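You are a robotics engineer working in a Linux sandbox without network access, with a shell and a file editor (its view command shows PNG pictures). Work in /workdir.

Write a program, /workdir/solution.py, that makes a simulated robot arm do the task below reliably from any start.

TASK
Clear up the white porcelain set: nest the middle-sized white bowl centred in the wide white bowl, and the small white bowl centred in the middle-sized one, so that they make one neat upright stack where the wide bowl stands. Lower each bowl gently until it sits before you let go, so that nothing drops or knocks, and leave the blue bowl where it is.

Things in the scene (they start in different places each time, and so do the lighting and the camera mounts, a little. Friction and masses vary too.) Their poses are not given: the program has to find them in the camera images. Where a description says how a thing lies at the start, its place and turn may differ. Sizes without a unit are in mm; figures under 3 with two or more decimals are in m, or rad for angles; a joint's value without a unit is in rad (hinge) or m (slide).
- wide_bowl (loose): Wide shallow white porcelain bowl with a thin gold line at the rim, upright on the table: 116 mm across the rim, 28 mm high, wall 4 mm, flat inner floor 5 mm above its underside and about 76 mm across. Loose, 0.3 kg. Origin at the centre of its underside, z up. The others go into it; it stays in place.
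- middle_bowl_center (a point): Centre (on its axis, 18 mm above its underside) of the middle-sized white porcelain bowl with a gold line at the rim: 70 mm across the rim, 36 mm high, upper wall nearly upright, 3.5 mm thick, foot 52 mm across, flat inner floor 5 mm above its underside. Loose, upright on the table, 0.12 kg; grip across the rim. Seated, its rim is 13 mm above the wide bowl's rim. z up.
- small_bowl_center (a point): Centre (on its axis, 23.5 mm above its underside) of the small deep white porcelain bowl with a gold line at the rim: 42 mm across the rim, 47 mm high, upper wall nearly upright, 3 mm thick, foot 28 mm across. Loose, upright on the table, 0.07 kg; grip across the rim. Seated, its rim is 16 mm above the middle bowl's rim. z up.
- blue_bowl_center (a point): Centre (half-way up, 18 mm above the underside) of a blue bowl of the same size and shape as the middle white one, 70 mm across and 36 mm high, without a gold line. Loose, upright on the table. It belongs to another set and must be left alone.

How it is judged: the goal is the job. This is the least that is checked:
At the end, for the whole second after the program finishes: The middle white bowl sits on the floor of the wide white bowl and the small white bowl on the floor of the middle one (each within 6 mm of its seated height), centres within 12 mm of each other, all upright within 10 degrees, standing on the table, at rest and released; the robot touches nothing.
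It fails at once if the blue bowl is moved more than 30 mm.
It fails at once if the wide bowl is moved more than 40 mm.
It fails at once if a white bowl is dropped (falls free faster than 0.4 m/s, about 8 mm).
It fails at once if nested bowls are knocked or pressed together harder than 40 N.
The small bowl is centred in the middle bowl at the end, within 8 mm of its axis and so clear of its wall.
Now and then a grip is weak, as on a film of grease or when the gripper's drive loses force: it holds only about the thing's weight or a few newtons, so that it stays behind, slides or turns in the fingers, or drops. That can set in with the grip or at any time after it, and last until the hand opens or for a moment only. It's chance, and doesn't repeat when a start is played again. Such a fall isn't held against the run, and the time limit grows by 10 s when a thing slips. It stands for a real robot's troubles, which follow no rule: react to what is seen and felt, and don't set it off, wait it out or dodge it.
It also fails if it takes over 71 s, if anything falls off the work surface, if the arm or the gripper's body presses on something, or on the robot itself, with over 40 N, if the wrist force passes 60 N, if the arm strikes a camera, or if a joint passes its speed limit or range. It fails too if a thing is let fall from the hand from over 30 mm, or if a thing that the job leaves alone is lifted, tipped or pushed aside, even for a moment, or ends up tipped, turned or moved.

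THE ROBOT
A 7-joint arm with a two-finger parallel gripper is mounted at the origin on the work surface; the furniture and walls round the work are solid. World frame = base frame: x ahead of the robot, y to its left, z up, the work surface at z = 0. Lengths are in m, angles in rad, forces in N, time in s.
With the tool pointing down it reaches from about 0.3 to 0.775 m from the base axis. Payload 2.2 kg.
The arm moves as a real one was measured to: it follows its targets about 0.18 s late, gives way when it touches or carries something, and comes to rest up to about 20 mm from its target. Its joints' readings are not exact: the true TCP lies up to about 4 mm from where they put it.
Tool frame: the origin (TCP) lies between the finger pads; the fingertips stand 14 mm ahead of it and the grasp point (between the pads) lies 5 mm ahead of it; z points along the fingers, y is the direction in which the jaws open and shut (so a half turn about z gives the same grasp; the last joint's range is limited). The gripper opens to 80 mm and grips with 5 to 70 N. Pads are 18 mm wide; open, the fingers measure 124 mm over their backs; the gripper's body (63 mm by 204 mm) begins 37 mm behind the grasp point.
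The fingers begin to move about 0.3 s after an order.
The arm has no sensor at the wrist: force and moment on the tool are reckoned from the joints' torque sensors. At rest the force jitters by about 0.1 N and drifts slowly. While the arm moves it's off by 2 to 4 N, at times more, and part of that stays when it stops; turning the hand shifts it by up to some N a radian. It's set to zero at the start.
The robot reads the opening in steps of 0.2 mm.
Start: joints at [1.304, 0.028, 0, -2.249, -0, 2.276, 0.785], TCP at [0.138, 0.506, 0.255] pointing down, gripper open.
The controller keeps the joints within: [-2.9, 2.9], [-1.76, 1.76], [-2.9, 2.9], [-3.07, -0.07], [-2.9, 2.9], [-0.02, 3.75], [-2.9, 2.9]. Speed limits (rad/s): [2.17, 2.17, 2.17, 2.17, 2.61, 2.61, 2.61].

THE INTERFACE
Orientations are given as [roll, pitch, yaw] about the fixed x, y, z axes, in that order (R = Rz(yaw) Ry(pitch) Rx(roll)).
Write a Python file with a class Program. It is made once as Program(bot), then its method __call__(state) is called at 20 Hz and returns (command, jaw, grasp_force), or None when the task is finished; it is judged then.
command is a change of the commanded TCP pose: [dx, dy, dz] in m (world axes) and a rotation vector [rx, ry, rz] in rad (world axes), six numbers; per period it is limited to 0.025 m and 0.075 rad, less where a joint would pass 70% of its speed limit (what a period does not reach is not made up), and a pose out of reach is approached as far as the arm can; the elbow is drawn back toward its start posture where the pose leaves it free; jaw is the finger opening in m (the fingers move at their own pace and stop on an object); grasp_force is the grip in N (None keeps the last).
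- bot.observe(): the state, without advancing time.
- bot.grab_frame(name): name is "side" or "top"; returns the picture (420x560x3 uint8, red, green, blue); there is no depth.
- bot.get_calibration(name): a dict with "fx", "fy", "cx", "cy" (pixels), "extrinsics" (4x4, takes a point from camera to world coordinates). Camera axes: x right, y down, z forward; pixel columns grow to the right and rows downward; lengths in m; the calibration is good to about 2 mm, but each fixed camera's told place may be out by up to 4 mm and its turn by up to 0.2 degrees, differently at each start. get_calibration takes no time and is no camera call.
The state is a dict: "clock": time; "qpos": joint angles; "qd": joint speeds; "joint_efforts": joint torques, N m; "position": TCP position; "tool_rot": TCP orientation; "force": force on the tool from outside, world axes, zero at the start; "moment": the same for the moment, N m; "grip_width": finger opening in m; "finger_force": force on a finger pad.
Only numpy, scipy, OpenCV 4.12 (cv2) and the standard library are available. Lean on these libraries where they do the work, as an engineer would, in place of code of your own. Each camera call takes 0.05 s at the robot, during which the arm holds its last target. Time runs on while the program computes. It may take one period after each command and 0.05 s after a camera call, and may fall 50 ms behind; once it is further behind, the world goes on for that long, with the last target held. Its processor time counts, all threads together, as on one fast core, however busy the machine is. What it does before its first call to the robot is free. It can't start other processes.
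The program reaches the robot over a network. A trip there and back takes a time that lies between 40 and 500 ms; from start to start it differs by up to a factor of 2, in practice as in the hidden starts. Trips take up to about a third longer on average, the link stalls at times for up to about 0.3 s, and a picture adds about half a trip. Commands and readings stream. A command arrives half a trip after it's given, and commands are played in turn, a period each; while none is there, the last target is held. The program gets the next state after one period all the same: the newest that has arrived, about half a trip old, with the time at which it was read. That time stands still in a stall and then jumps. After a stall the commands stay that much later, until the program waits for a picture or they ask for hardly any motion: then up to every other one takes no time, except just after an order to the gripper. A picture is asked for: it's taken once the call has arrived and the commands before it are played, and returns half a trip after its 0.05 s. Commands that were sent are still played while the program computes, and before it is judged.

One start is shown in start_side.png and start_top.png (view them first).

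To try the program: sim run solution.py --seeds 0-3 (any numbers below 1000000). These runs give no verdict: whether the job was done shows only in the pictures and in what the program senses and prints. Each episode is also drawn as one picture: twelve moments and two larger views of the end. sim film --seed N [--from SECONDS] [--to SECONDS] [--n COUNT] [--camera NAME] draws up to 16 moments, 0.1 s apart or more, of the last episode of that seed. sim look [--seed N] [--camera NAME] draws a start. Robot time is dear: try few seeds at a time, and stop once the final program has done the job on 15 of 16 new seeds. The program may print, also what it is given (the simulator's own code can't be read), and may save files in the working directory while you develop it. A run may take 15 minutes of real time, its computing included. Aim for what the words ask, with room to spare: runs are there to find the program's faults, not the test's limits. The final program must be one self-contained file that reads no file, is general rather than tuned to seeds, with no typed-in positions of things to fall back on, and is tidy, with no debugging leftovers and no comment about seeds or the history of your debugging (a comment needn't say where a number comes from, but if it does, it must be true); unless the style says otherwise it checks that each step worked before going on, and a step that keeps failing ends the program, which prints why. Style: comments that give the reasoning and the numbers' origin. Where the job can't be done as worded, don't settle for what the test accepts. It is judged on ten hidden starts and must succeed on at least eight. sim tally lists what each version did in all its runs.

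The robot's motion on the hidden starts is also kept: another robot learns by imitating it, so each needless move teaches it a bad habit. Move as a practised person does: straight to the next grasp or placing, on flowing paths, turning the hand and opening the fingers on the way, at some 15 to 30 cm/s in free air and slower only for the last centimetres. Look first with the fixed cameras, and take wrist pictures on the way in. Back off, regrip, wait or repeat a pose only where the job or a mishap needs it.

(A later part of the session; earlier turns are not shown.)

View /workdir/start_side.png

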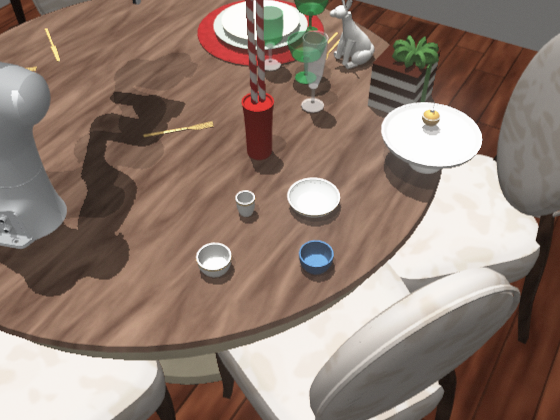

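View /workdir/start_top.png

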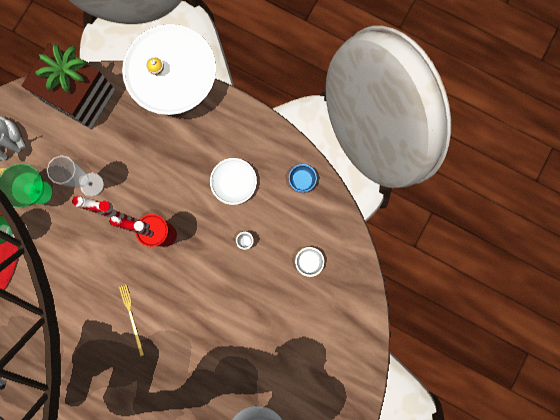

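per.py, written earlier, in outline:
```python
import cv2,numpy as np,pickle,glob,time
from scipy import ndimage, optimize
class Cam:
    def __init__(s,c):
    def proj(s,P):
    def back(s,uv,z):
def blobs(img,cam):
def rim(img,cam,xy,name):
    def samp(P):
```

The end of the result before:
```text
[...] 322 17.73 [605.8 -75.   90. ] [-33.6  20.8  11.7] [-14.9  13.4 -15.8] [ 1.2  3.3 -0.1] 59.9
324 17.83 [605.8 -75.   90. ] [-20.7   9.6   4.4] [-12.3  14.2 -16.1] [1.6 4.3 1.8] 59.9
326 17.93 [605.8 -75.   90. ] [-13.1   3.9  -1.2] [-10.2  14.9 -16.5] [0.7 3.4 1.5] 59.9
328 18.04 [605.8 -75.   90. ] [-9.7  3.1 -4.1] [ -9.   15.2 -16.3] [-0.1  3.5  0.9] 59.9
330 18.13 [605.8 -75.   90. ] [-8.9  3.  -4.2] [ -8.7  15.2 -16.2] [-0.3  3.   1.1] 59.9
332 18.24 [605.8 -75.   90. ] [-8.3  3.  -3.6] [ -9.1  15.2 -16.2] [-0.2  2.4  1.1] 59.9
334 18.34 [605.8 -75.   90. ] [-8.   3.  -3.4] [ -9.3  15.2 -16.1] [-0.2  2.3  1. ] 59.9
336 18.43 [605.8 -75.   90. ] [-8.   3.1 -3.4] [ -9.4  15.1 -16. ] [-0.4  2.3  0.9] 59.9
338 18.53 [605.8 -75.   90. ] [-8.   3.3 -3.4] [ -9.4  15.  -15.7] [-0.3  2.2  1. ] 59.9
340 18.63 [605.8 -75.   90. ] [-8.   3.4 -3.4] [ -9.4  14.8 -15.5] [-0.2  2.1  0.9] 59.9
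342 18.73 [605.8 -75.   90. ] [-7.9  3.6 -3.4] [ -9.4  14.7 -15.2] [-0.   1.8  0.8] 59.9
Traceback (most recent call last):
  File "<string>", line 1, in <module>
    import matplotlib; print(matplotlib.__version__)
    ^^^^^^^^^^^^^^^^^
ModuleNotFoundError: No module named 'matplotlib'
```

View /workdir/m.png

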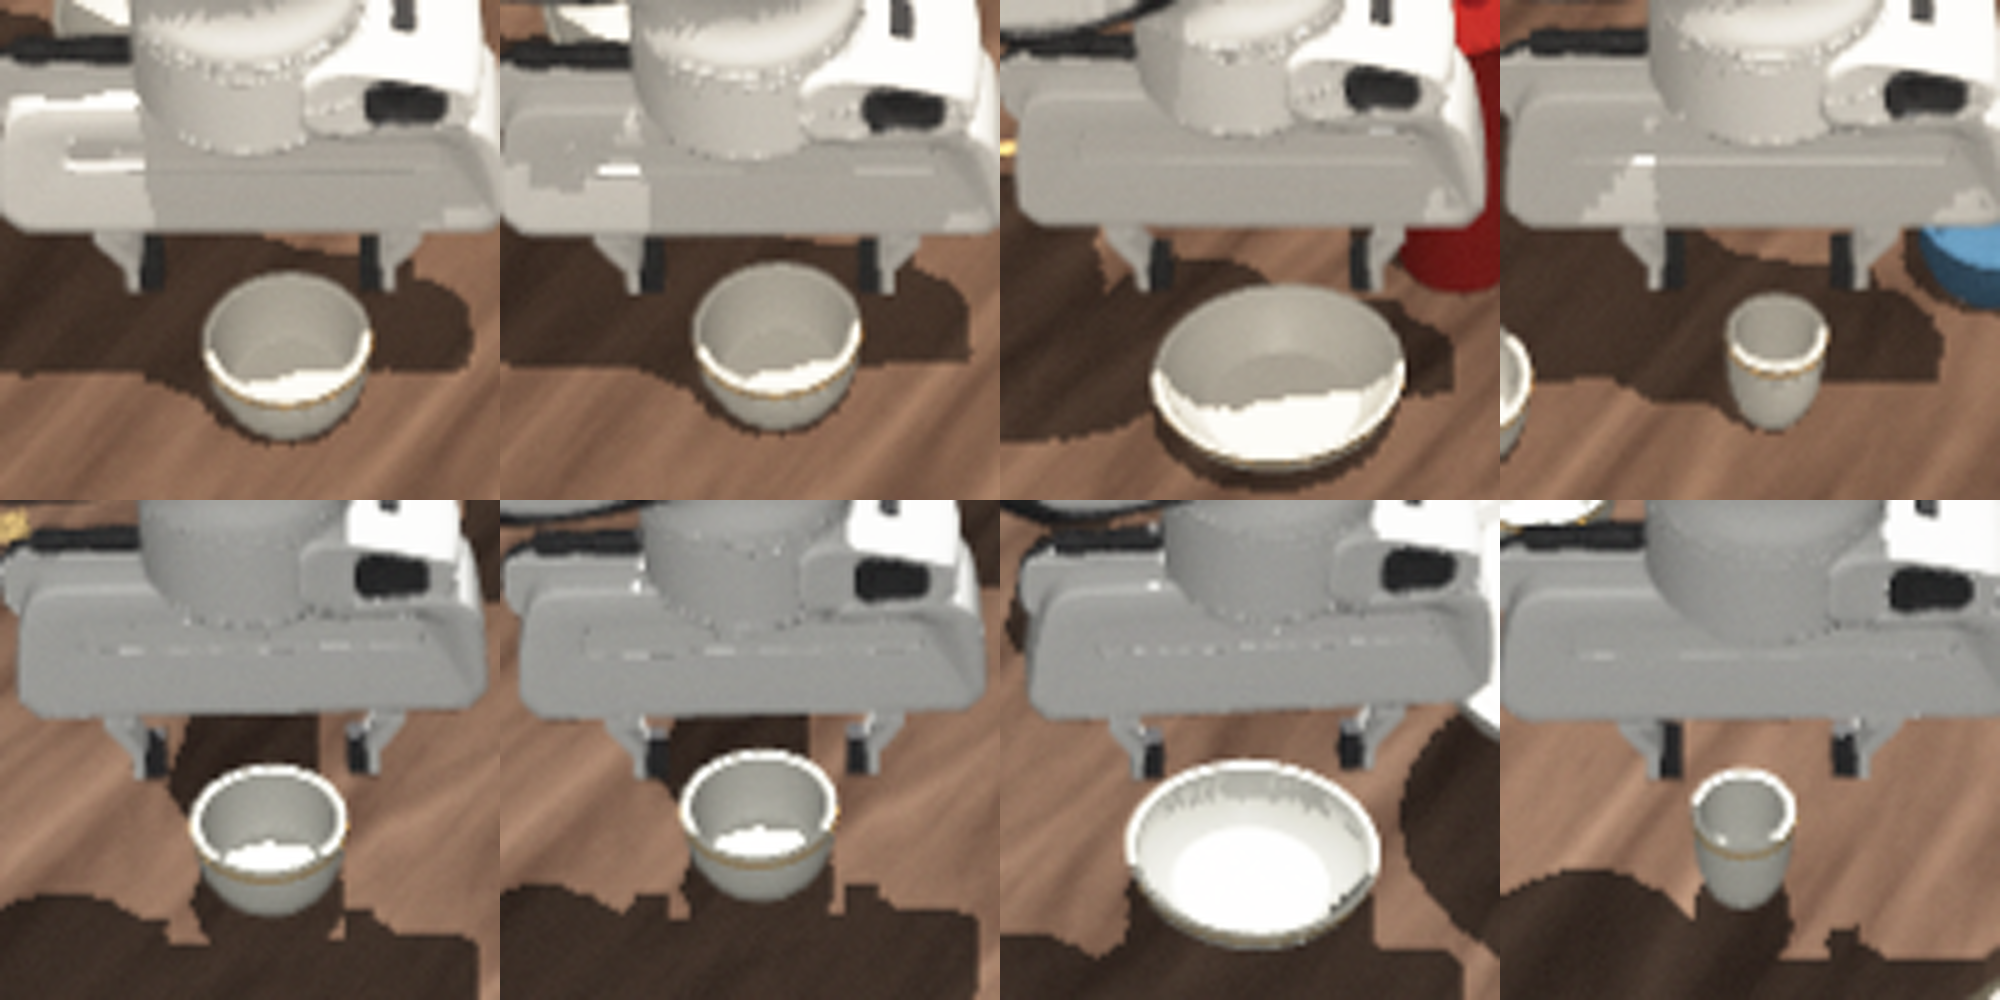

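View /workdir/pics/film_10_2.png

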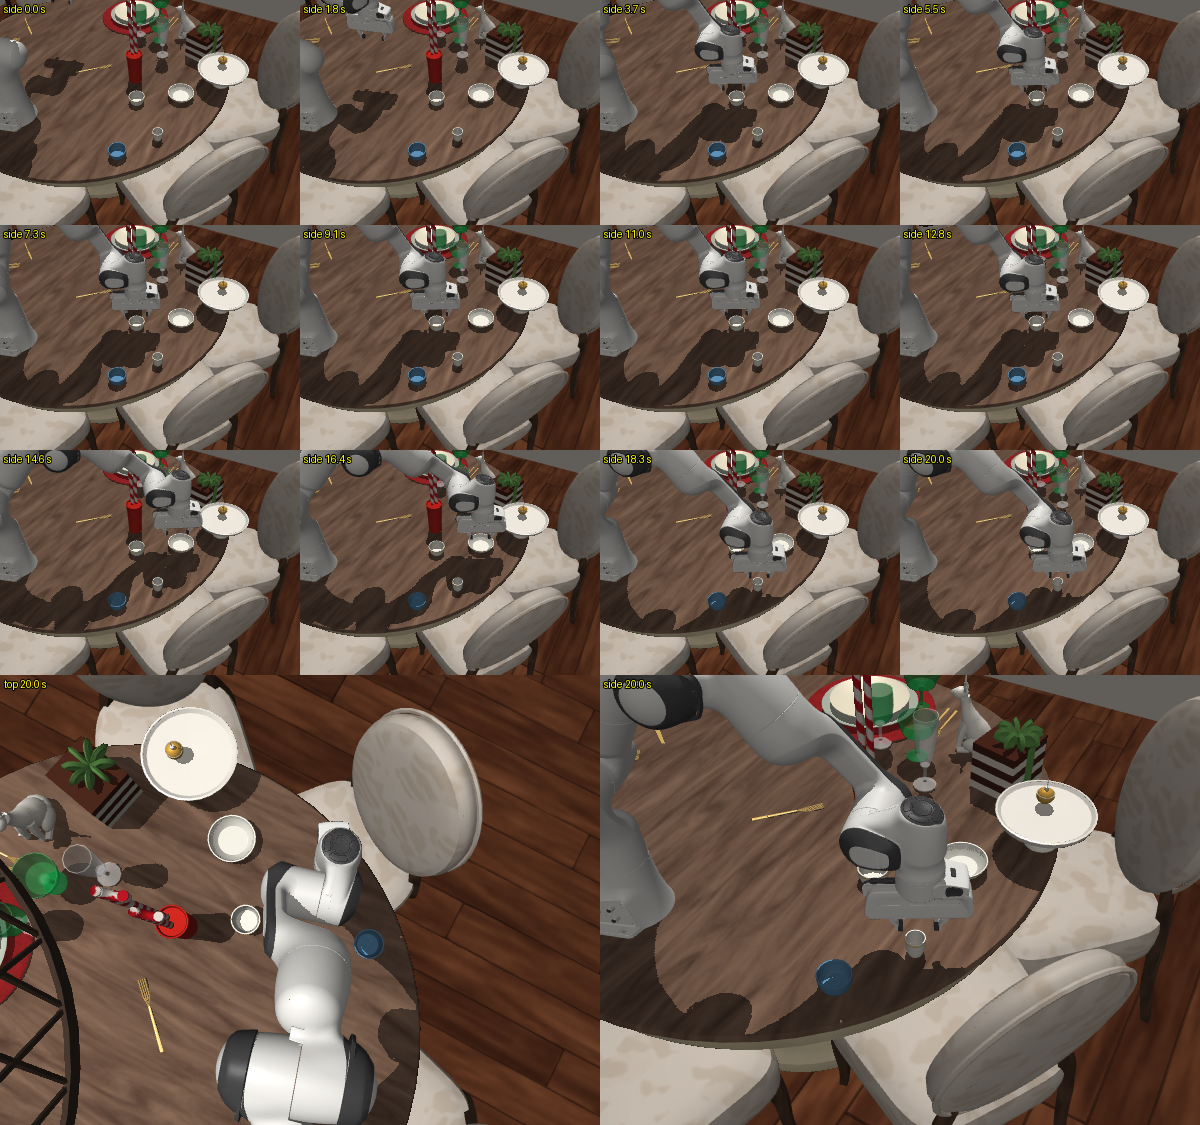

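```bash
cd /workdir; cat > kin.py <<'E'
import numpy as np
from scipy.spatial.transform import Rotation as Rot
DH=[(0,.333,0),(0,0,-np.pi/2),(0,.316,np.pi/2),(.0825,0,np.pi/2),(-.0825,.384,-np.pi/2),(0,0,np.pi/2),(.088,0,np.pi/2)]
def frames(q):
    T=np.eye(4); F=[]
    for (a,d,al),t in zip(DH,q):
        ca,sa,c,s=np.cos(al),np.sin(al),np.cos(t),np.sin(t)
        T=T@np.array([[c,-s,0,a],[s*ca,c*ca,-sa,-d*sa],[s*sa,c*sa,ca,d*ca],[0,0,0,1]]); F.append(T)
    E=np.eye(4); E[:3,:3]=Rot.from_euler('z',-np.pi/4).as_matrix(); E[2,3]=.107+.1034
    F.append(T@E); return F
def jac(q):
    F=frames(q); p=F[-1][:3,3]
    return np.array([np.r_[np.cross(f[:3,2],p-f[:3,3]),f[:3,2]] for f in F[:7]]).T,F[-1]
Q0=np.array([1.304,0.028,0,-2.249,0,2.276,0.785])
def ik(p,R,q,null=0.1,it=5):
    q=q.copy()
    for i in range(it):
        J,T=jac(q); e=np.r_[p-T[:3,3],Rot.from_matrix(R@T[:3,:3].T).as_rotvec()]
        Ji=np.linalg.pinv(J); q+=Ji@e
        if i==0: q+=(np.eye(7)-Ji@J)@(Q0-q)*null
    return q
E
cat > a2.py <<'E'
import pickle,glob
from kin import *
np.set_printoptions(precision=1,suppress=True,linewidth=200)
print(frames(Q0)[-1][:3,3]*1e3)
for k,f in enumerate(sorted(glob.glob('log/e1_*'))):
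    d=pickle.load(open(f,'rb'))
    for i,(st,p,y,j) in enumerate(d['log']):
        if i in (0,10,20,30,40,50,60,70,80,92,114,136,158,180,202,224,246,294,342):
            q=ik(p,Rot.from_euler('xyz',[np.pi,0,y]).as_matrix(),st['qpos'],0)
            print(i,np.round(st['qpos'],2).tolist(),(frames(st['qpos'])[-1][:3,3]-st['position'])*1e3,(st['position']-p)*1e3,(st['qpos']-q)*1e3)
E
python3 a2.py
for s in $(seq 100 147); do sim look --seed $s --camera top; done | tail -1
```

```text
[138.4 506.2 249.7]
0 [1.3, 0.03, 0.0, -2.25, 0.0, 2.28, 0.79] [-0.  -0.  -4.8] [ 0.1  0.6 -2.9] [ 0.1 15.4  0.1 -1.5  0.  11.8  0.3]
10 [1.3, 0.03, -0.0, -2.26, 0.0, 2.28, 0.79] [-0.  -0.1 -4.8] [-16.7  71.6  -1.2] [ 40.6 193.7  36.7 214.3   9.1 -35.   96.4]
20 [1.24, -0.17, -0.07, -2.52, -0.01, 2.33, 0.65] [-0.1 -0.1 -4.8] [-30.8 129.8   6. ] [132.3 339.1 114.8 317.9 110.2 -12.4 207.1]
30 [1.04, -0.48, -0.23, -2.85, -0.16, 2.34, 0.39] [-0.1 -0.2 -4.8] [-45.1 130.8  20.9] [268.5 177.1 236.1 150.3 232.6 -20.7 344.9]
40 [0.72, -0.59, -0.53, -2.99, -0.43, 2.41, -0.04] [-0.  -0.  -4.8] [-62.7  91.4  35.1] [  25.7 -247.1  276.3 -126.    28.3 -161.4  354.6]
50 [0.71, -0.3, -0.87, -2.87, -0.37, 2.64, -0.5] [ 0.   0.3 -4.8] [-73.1  56.5  37.6] [-168.8 -474.   115.5 -243.9 -706.3  -60.2  659.2]
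60 [0.71, 0.16, -0.82, -2.63, 0.34, 2.72, -1.16] [ 0.1  0.1 -4.8] [-42.3  24.2  25.9] [ 106.4 -204.4  -92.  -175.5 -199.5   55.   205.3]
70 [0.48, 0.32, -0.6, -2.49, 0.42, 2.72, -1.25] [-0.  -0.1 -4.8] [-11.7   5.2   1.1] [ 27.9 -12.4 -12.7 -39.8 -10.9  27.3  37. ]
80 [0.38, 0.32, -0.51, -2.48, 0.39, 2.72, -1.25] [-0.1  0.  -4.8] [-9.7  4.9 -3.4] [  3.1   4.    9.9 -24.2  11.1  17.5  -0. ]
92 [0.28, 0.32, -0.42, -2.47, 0.32, 2.73, -1.21] [-0.1 -0.  -4.8] [-8.6  3.7 -7.2] [ -2.6  19.1  14.  -15.1  11.4  17.7 -11. ]
114 [0.13, 0.31, -0.29, -2.47, 0.22, 2.74, -1.14] [-0.1  0.  -4.8] [-8.1  4.1 -7.1] [ -2.9  18.7  12.7 -14.4  11.2  17.5 -11.5]
136 [0.04, 0.3, -0.2, -2.46, 0.16, 2.74, -1.09] [-0.1  0.  -4.8] [-8.2  4.5 -7. ] [ -2.8  17.4  11.7 -15.8  10.7  18.6 -11.4]
158 [-0.03, 0.3, -0.14, -2.46, 0.11, 2.74, -1.06] [-0.1  0.  -4.8] [-2.3  3.6 -7.1] [ -3.8  29.7  11.7   5.4  10.9   8.2 -11.2]
180 [-0.07, 0.3, -0.1, -2.46, 0.09, 2.74, -1.04] [-0.1  0.  -4.8] [-1.6  3.6 -7.1] [ -3.8  31.1  11.2   7.7  10.6   7.1 -11.3]
202 [-0.09, 0.3, -0.07, -2.46, 0.07, 2.74, -1.02] [-0.1  0.  -4.8] [-1.   3.6 -7.1] [ -3.7  32.3  10.8   9.8  10.4   6.1 -11.2]
224 [-0.12, 0.3, -0.06, -2.46, 0.05, 2.74, -1.01] [-0.1  0.  -4.8] [-1.9  4.3 -7.1] [-0.9 30.2  9.1  6.2  9.6  7.8 -4.1]
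246 [-0.14, 0.32, -0.04, -2.47, 0.05, 2.77, -1.01] [-0.1  0.  -4.8] [-4.5  4.5  0.1] [-1.   5.   8.  -7.6  6.6  0.6 -5.5]
294 [0.17, 0.15, 0.09, -2.65, -0.02, 2.79, -0.51] [-0.1  0.  -4.8] [-3.8  3.   1.4] [ -1.2   6.7   9.9  -1.5  16.   -2.2 -12.8]
342 [-0.08, 0.53, -0.03, -2.03, 0.01, 2.56, -0.89] [ 0.  -0.1 -4.8] [-7.9  3.6 -3.4] [ 19.2  -4.2 -12.7 -39.8 -12.3  46.3  33.3]
0 [1.3, 0.03, 0.0, -2.25, -0.0, 2.28, 0.79] [-0.  -0.  -4.8] [ 0.1  0.6 -2.9] [ 0.1 15.4  0.1 -1.5 -0.  11.8  0.3]
10 [1.3, 0.03, -0.01, -2.27, -0.0, 2.28, 0.78] [-0.  -0.1 -4.8] [-15.8  67.2  -2.9] [ 38.2 186.3  35.  201.2   9.2 -31.9  94.2]
20 [1.23, -0.19, -0.08, -2.55, -0.02, 2.33, 0.64] [-0.1 -0.1 -4.8] [-27.7 108.    4.9] [109.3 280.5 101.4 263.2  94.7 -16.6 180.9]
30 [1.02, -0.46, -0.25, -2.86, -0.17, 2.36, 0.34] [-0.1 -0.1 -4.8] [-40.7  84.6  16.9] [161.3  80.  168.4  84.7 146.  -45.1 250. ]
40 [0.81, -0.47, -0.51, -2.93, -0.34, 2.49, -0.02] [-0.   0.1 -4.8] [-63.2  43.2  30.6] [ -38.5 -237.5  177.6 -129.7  -52.6 -113.9  258.4]
50 [0.83, -0.13, -0.69, -2.77, -0.09, 2.68, -0.47] [-0.   0.2 -4.8] [-67.    5.7  32.8] [-104.8 -320.9   59.3 -218.5 -382.4   -2.3  348.2]
60 [0.71, 0.24, -0.52, -2.51, 0.27, 2.7, -0.8] [ 0.  -0.  -4.8] [-36.1  -4.9  17.2] [  50.9 -114.7  -49.3 -131.1  -76.5   33.1   82.7]
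70 [0.58, 0.35, -0.39, -2.39, 0.29, 2.7, -0.82] [-0.  -0.1 -4.8] [-7.2  0.5 -2.4] [ 13.1   6.8  -3.1 -20.7  -1.1  25.2  22.5]
80 [0.52, 0.36, -0.33, -2.39, 0.27, 2.7, -0.82] [-0.  -0.  -4.8] [-6.1  0.6 -4.6] [ -2.9  14.   10.3 -12.6  14.1  20.5  -3.5]
92 [0.45, 0.36, -0.27, -2.38, 0.23, 2.71, -0.81] [-0.1 -0.  -4.8] [-5.5 -0.1 -6.6] [ -9.6  20.8  14.1  -6.6  13.6  16.1 -20.6]
114 [0.36, 0.36, -0.19, -2.37, 0.16, 2.71, -0.76] [-0.1  0.  -4.8] [-5.2  0.2 -7.2] [ -8.5  22.7  12.5  -5.8  11.7  18.  -19.3]
136 [0.29, 0.36, -0.13, -2.37, 0.12, 2.71, -0.73] [-0.   0.  -4.8] [-5.3  0.4 -6.6] [ -7.7  20.5  11.2  -7.9  10.3  19.9 -18.4]
158 [0.26, 0.36, -0.09, -2.37, 0.09, 2.71, -0.71] [-0.1  0.  -4.8] [ 0.3  1.2 -7.3] [ -8.3  34.1  10.9  13.5   9.9   9.9 -17.8]
180 [0.23, 0.36, -0.07, -2.37, 0.07, 2.71, -0.69] [-0.1  0.  -4.8] [-0.3  1.2 -7.7] [ -7.9  34.   10.2  12.2   9.2  10.  -17.5]
202 [0.22, 0.36, -0.05, -2.37, 0.05, 2.71, -0.67] [-0.1  0.  -4.8] [-0.9  1.2 -7.9] [ -7.5  33.6   9.8  10.7   8.7  10.4 -17.2]
224 [0.2, 0.36, -0.04, -2.37, 0.05, 2.71, -0.67] [-0.1  0.  -4.8] [-0.1  1.8 -8. ] [-4.5 35.6  7.8 13.9  8.   8.9 -9.2]
246 [0.19, 0.38, -0.03, -2.37, 0.04, 2.73, -0.67] [-0.1  0.  -4.8] [-1.4  1.3 -2.5] [ -4.5  18.5   7.    6.1   5.3   2.1 -10.1]
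294 [0.17, 0.76, -0.02, -1.6, 0.02, 2.37, -0.66] [ 0.1 -0.  -4.8] [-4.4  0.9 -5.1] [  0.9   0.9   2.6 -31.2  -4.3  43.4 -11.8]
342 [-0.17, 0.55, -0.04, -1.99, 0.02, 2.53, -1.0] [-0.1 -0.  -4.8] [ 3.5  0.2 -9.2] [ 13.3  40.3 -10.1  27.1  -8.5   1.7  27.1]
picture: /workdir/pics/look_54.png
```

```bash
cd /workdir; cat > a3.py <<'E'
from per import *
np.set_printoptions(precision=0,suppress=True,linewidth=200)
def cup(img,cam):
    hsv=cv2.cvtColor(img,cv2.COLOR_RGB2HSV)
    m=((hsv[...,0]<6)|(hsv[...,0]>172))&(hsv[...,1]>190)&(hsv[...,2]>150)
    m=cv2.morphologyEx(m.astype(np.uint8),cv2.MORPH_OPEN,np.ones((3,3)))
    m[:,:110]=0
    n,l,st,c=cv2.connectedComponentsWithStats(m); k=1+np.argmax(st[1:,4])
    ys,xs=np.nonzero(l==k); return np.array([xs.max()-15.5,(ys.max()+ys.min())/2])
for f in sorted(glob.glob('data/*.pkl')):
    d=pickle.load(open(f,'rb')); T=Cam(d['top'][1]); S=Cam(d['side'][1])
    u=cup(d['top'][0],T); print(u,[ (z,T.back(u,z)[:2]*1e3,S.proj(T.back(u,z))) for z in (.12,.14)])
d=pickle.load(open(sorted(glob.glob('data/*.pkl'))[0],'rb')); T=Cam(d['top'][1]); S=Cam(d['side'][1])
for nm,u in dict(a0=(605/4,130+403/4),a1=(562/4,130+380/4),a2=(465/4,130+355/4),b1=(425/4,130+303/4),b2=(320/4,130+283/4)).items():
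    print(nm,[(z,T.back(u,z)[:2]*1e3,S.proj(T.back(u,z))) for z in (.14,.3,.35,.4,.45)])
c0=T.back(cup(d['top'][0],T),.13)
R={}
canvas=np.full((700,700,3),255,np.uint8)
for i in range(7,55):
    im=cv2.imread(f'pics/look_{i}.png')[...,::-1].copy()
    off=c0-T.back(cup(im,T),.13)
    P={}
    for col,c,r,fill in blobs(im,T):
        n='blue' if col=='b' else min(('wide','mid','small'),key=lambda k:abs(B[k][0]-r))
        if abs(B[n][0]-r)>.004 or fill<.8: continue
        P[n]=c+off[:2]; R.setdefault(n,[]).append(P[n])
        cv2.circle(canvas,(int(350-P[n][1]*1e3),int(900-P[n][0]*1e3)),4,dict(wide=(0,0,0),mid=(0,160,0),small=(0,0,255),blue=(255,0,0))[n],-1)
    print(i+93,len(P),{k:v*1e3 for k,v in P.items()},round(1e3*min(np.linalg.norm(P[a]-P[b])-B[a][0]-B[b][0] for a in P for b in P if a<b)))
cv2.circle(canvas,(int(350-c0[1]*1e3),int(900-c0[0]*1e3)),35,(0,0,255),2)
cv2.imwrite('m.png',canvas)
E
python3 a3.py
```

View /workdir/m.png

```text
[152. 226.] [(0.12, array([489., 222.]), array([254., 102.])), (0.14, array([488., 218.]), array([253.,  96.]))]
[152. 228.] [(0.12, array([492., 226.]), array([251., 112.])), (0.14, array([491., 221.]), array([250., 107.]))]
[144. 224.] [(0.12, array([486., 228.]), array([259.,  90.])), (0.14, array([484., 223.]), array([258.,  84.]))]
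[154. 231.] [(0.12, array([492., 225.]), array([258., 100.])), (0.14, array([490., 220.]), array([257.,  94.]))]
[146. 241.] [(0.12, array([486., 223.]), array([252., 100.])), (0.14, array([484., 219.]), array([251.,  95.]))]
[148. 230.] [(0.12, array([488., 230.]), array([261., 107.])), (0.14, array([487., 225.]), array([259., 101.]))]
[148. 220.] [(0.12, array([489., 223.]), array([256., 107.])), (0.14, array([488., 219.]), array([255., 102.]))]
[140. 226.] [(0.12, array([488., 223.]), array([261., 104.])), (0.14, array([487., 218.]), array([260.,  98.]))]
a0 [(0.14, array([478., 221.]), array([249.,  95.])), (0.3, array([467., 184.]), array([242.,  43.])), (0.35, array([464., 173.]), array([239.,  24.])), (0.4, array([461., 162.]), array([237.,   3.])), (0.45, array([457., 150.]), array([234., -18.]))]
a1 [(0.14, array([491., 245.]), array([256.,  89.])), (0.3, array([479., 206.]), array([248.,  37.])), (0.35, array([475., 193.]), array([245.,  18.])), (0.4, array([471., 181.]), array([243.,  -2.])), (0.45, array([467., 169.]), array([240., -23.]))]
a2 [(0.14, array([506., 300.]), array([263.,  75.])), (0.3, array([492., 253.]), array([255.,  25.])), (0.35, array([487., 239.]), array([253.,   7.])), (0.4, array([483., 224.]), array([250., -13.])), (0.45, array([478., 210.]), array([247., -33.]))]
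b1 [(0.14, array([536., 323.]), array([276.,  70.])), (0.3, array([518., 273.]), array([268.,  20.])), (0.35, array([512., 258.]), array([265.,   2.])), (0.4, array([506., 242.]), array([262., -17.])), (0.45, array([501., 227.]), array([259., -37.]))]
b2 [(0.14, array([548., 383.]), array([281.,  55.])), (0.3, array([528., 325.]), array([273.,   8.])), (0.35, array([522., 307.]), array([270., -10.])), (0.4, array([516., 289.]), array([267., -28.])), (0.45, array([510., 271.]), array([264., -48.]))]
100 4 {'mid': array([ 503., -196.]), 'small': array([585., -33.]), 'wide': array([561.,  79.]), 'blue': array([420., -94.])} 35
101 4 {'small': array([ 494., -185.]), 'mid': array([ 538., -103.]), 'wide': array([679.,   1.]), 'blue': array([489.,  -8.])} 37
102 4 {'wide': array([484.,  41.]), 'small': array([ 551., -209.]), 'mid': array([604., -47.]), 'blue': array([ 432., -218.])} 56
103 4 {'mid': array([ 398., -215.]), 'small': array([600., 125.]), 'wide': array([563., -94.]), 'blue': array([687., -29.])} 47
104 4 {'small': array([ 526., -155.]), 'mid': array([544., -25.]), 'wide': array([651.,  49.]), 'blue': array([ 643., -113.])} 37
105 4 {'small': array([ 486., -245.]), 'wide': array([559., -15.]), 'mid': array([710.,   7.]), 'blue': array([ 585., -137.])} 32
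106 4 {'mid': array([401., -73.]), 'small': array([ 548., -120.]), 'wide': array([699.,  43.]), 'blue': array([ 486., -201.])} 46
107 4 {'small': array([ 443., -227.]), 'mid': array([ 554., -138.]), 'wide': array([641., -49.]), 'blue': array([452.,   8.])} 32
108 4 {'mid': array([ 409., -191.]), 'wide': array([426., -42.]), 'small': array([565., -19.]), 'blue': array([ 554., -169.])} 57
109 4 {'small': array([ 367., -281.]), 'mid': array([458.,  -7.]), 'wide': array([633.,  16.]), 'blue': array([ 603., -163.])} 84
110 4 {'small': array([532., 105.]), 'mid': array([ 532., -166.]), 'wide': array([657.,  91.]), 'blue': array([ 435., -140.])} 31
111 4 {'small': array([ 398., -191.]), 'mid': array([592., -70.]), 'wide': array([710.,  78.]), 'blue': array([428., -13.])} 97
112 4 {'wide': array([558.,  85.]), 'small': array([596., -36.]), 'mid': array([678.,  -6.]), 'blue': array([ 449., -193.])} 31
113 4 {'mid': array([409., -46.]), 'small': array([558., -21.]), 'wide': array([554.,  91.]), 'blue': array([ 555., -140.])} 32
114 4 {'small': array([ 432., -226.]), 'wide': array([575.,  37.]), 'mid': array([670., -39.]), 'blue': array([ 595., -156.])} 29
115 4 {'small': array([ 489., -235.]), 'mid': array([517., -36.]), 'wide': array([706.,  67.]), 'blue': array([ 406., -181.])} 44
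116 4 {'wide': array([421., -99.]), 'mid': array([664., -80.]), 'small': array([699.,   5.]), 'blue': array([ 421., -247.])} 37
117 4 {'mid': array([ 462., -215.]), 'small': array([517., -82.]), 'wide': array([551.,  81.]), 'blue': array([ 307., -138.])} 87
118 4 {'mid': array([ 419., -122.]), 'wide': array([543.,  49.]), 'small': array([664., 134.]), 'blue': array([ 575., -181.])} 69
119 4 {'small': array([ 502., -138.]), 'mid': array([518.,  38.]), 'wide': array([702.,  60.]), 'blue': array([ 433., -245.])} 71
120 4 {'small': array([ 472., -205.]), 'mid': array([524., -76.]), 'wide': array([646., -41.]), 'blue': array([ 592., -168.])} 34
121 4 {'mid': array([510., -73.]), 'small': array([ 564., -168.]), 'wide': array([661.,  67.]), 'blue': array([465.,  14.])} 29
122 4 {'wide': array([439.,   4.]), 'small': array([584., 102.]), 'mid': array([ 586., -188.]), 'blue': array([ 452., -219.])} 68
123 4 {'wide': array([469.,  34.]), 'mid': array([ 516., -125.]), 'small': array([688., -74.]), 'blue': array([681.,  19.])} 37
124 4 {'small': array([557., -68.]), 'wide': array([525.,  92.]), 'mid': array([713., -44.]), 'blue': array([ 484., -215.])} 84
125 4 {'mid': array([527.,  29.]), 'small': array([ 542., -113.]), 'wide': array([660.,  40.]), 'blue': array([ 627., -146.])} 35
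126 4 {'small': array([ 381., -192.]), 'mid': array([561.,  96.]), 'wide': array([708.,  13.]), 'blue': array([ 561., -132.])} 77
127 4 {'small': array([452.,  -1.]), 'mid': array([ 452., -125.]), 'wide': array([596.,  33.]), 'blue': array([ 645., -120.])} 68
128 4 {'small': array([ 378., -290.]), 'mid': array([510., -50.]), 'wide': array([589.,  53.]), 'blue': array([717., -23.])} 37
129 4 {'wide': array([547., -78.]), 'small': array([613.,  58.]), 'mid': array([671., -81.]), 'blue': array([ 421., -203.])} 31
130 4 {'small': array([ 519., -215.]), 'mid': array([519., -88.]), 'wide': array([663.,  60.]), 'blue': array([ 622., -153.])} 52
131 4 {'small': array([ 453., -199.]), 'wide': array([591.,  43.]), 'mid': array([ 634., -123.]), 'blue': array([471., -19.])} 42
132 4 {'small': array([ 486., -149.]), 'wide': array([454.,  76.]), 'mid': array([673., -28.]), 'blue': array([ 329., -131.])} 103
133 4 {'small': array([ 430., -262.]), 'wide': array([439., -35.]), 'mid': array([569.,  75.]), 'blue': array([ 572., -160.])} 78
134 4 {'small': array([ 433., -153.]), 'mid': array([552., -90.]), 'wide': array([563.,  94.]), 'blue': array([658., -13.])} 50
135 4 {'mid': array([467., -88.]), 'wide': array([513.,  71.]), 'small': array([680.,  11.]), 'blue': array([ 581., -170.])} 70
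136 4 {'small': array([ 376., -242.]), 'wide': array([ 515., -122.]), 'mid': array([659.,  58.]), 'blue': array([670., -72.])} 61
137 4 {'mid': array([ 560., -142.]), 'small': array([603., -27.]), 'wide': array([625.,  94.]), 'blue': array([ 457., -196.])} 44
138 4 {'small': array([434.,  91.]), 'mid': array([ 519., -145.]), 'wide': array([659.,  92.]), 'blue': array([ 421., -168.])} 30
139 4 {'wide': array([433., 106.]), 'mid': array([468., -36.]), 'small': array([ 539., -135.]), 'blue': array([705.,  12.])} 54
140 4 {'mid': array([592.,  91.]), 'wide': array([579., -77.]), 'small': array([713., -70.]), 'blue': array([ 488., -187.])} 50
141 4 {'small': array([ 374., -257.]), 'mid': array([ 478., -125.]), 'wide': array([598., -39.]), 'blue': array([456.,   2.])} 55
142 4 {'small': array([ 406., -260.]), 'mid': array([493., -65.]), 'wide': array([580., 110.]), 'blue': array([413.,   2.])} 35
143 4 {'wide': array([442., -39.]), 'small': array([ 568., -143.]), 'mid': array([574., -58.]), 'blue': array([699., -42.])} 29
144 4 {'mid': array([ 509., -211.]), 'small': array([ 595., -118.]), 'wide': array([677.,   1.]), 'blue': array([490., -62.])} 63
145 4 {'mid': array([459.,  61.]), 'small': array([ 531., -192.]), 'wide': array([676., -37.]), 'blue': array([ 441., -163.])} 39
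146 4 {'mid': array([433., -97.]), 'wide': array([431.,  34.]), 'small': array([648.,  16.]), 'blue': array([ 581., -177.])} 37
147 4 {'small': array([ 511., -120.]), 'wide': array([514.,  78.]), 'mid': array([591., -69.]), 'blue': array([ 596., -173.])} 35
```

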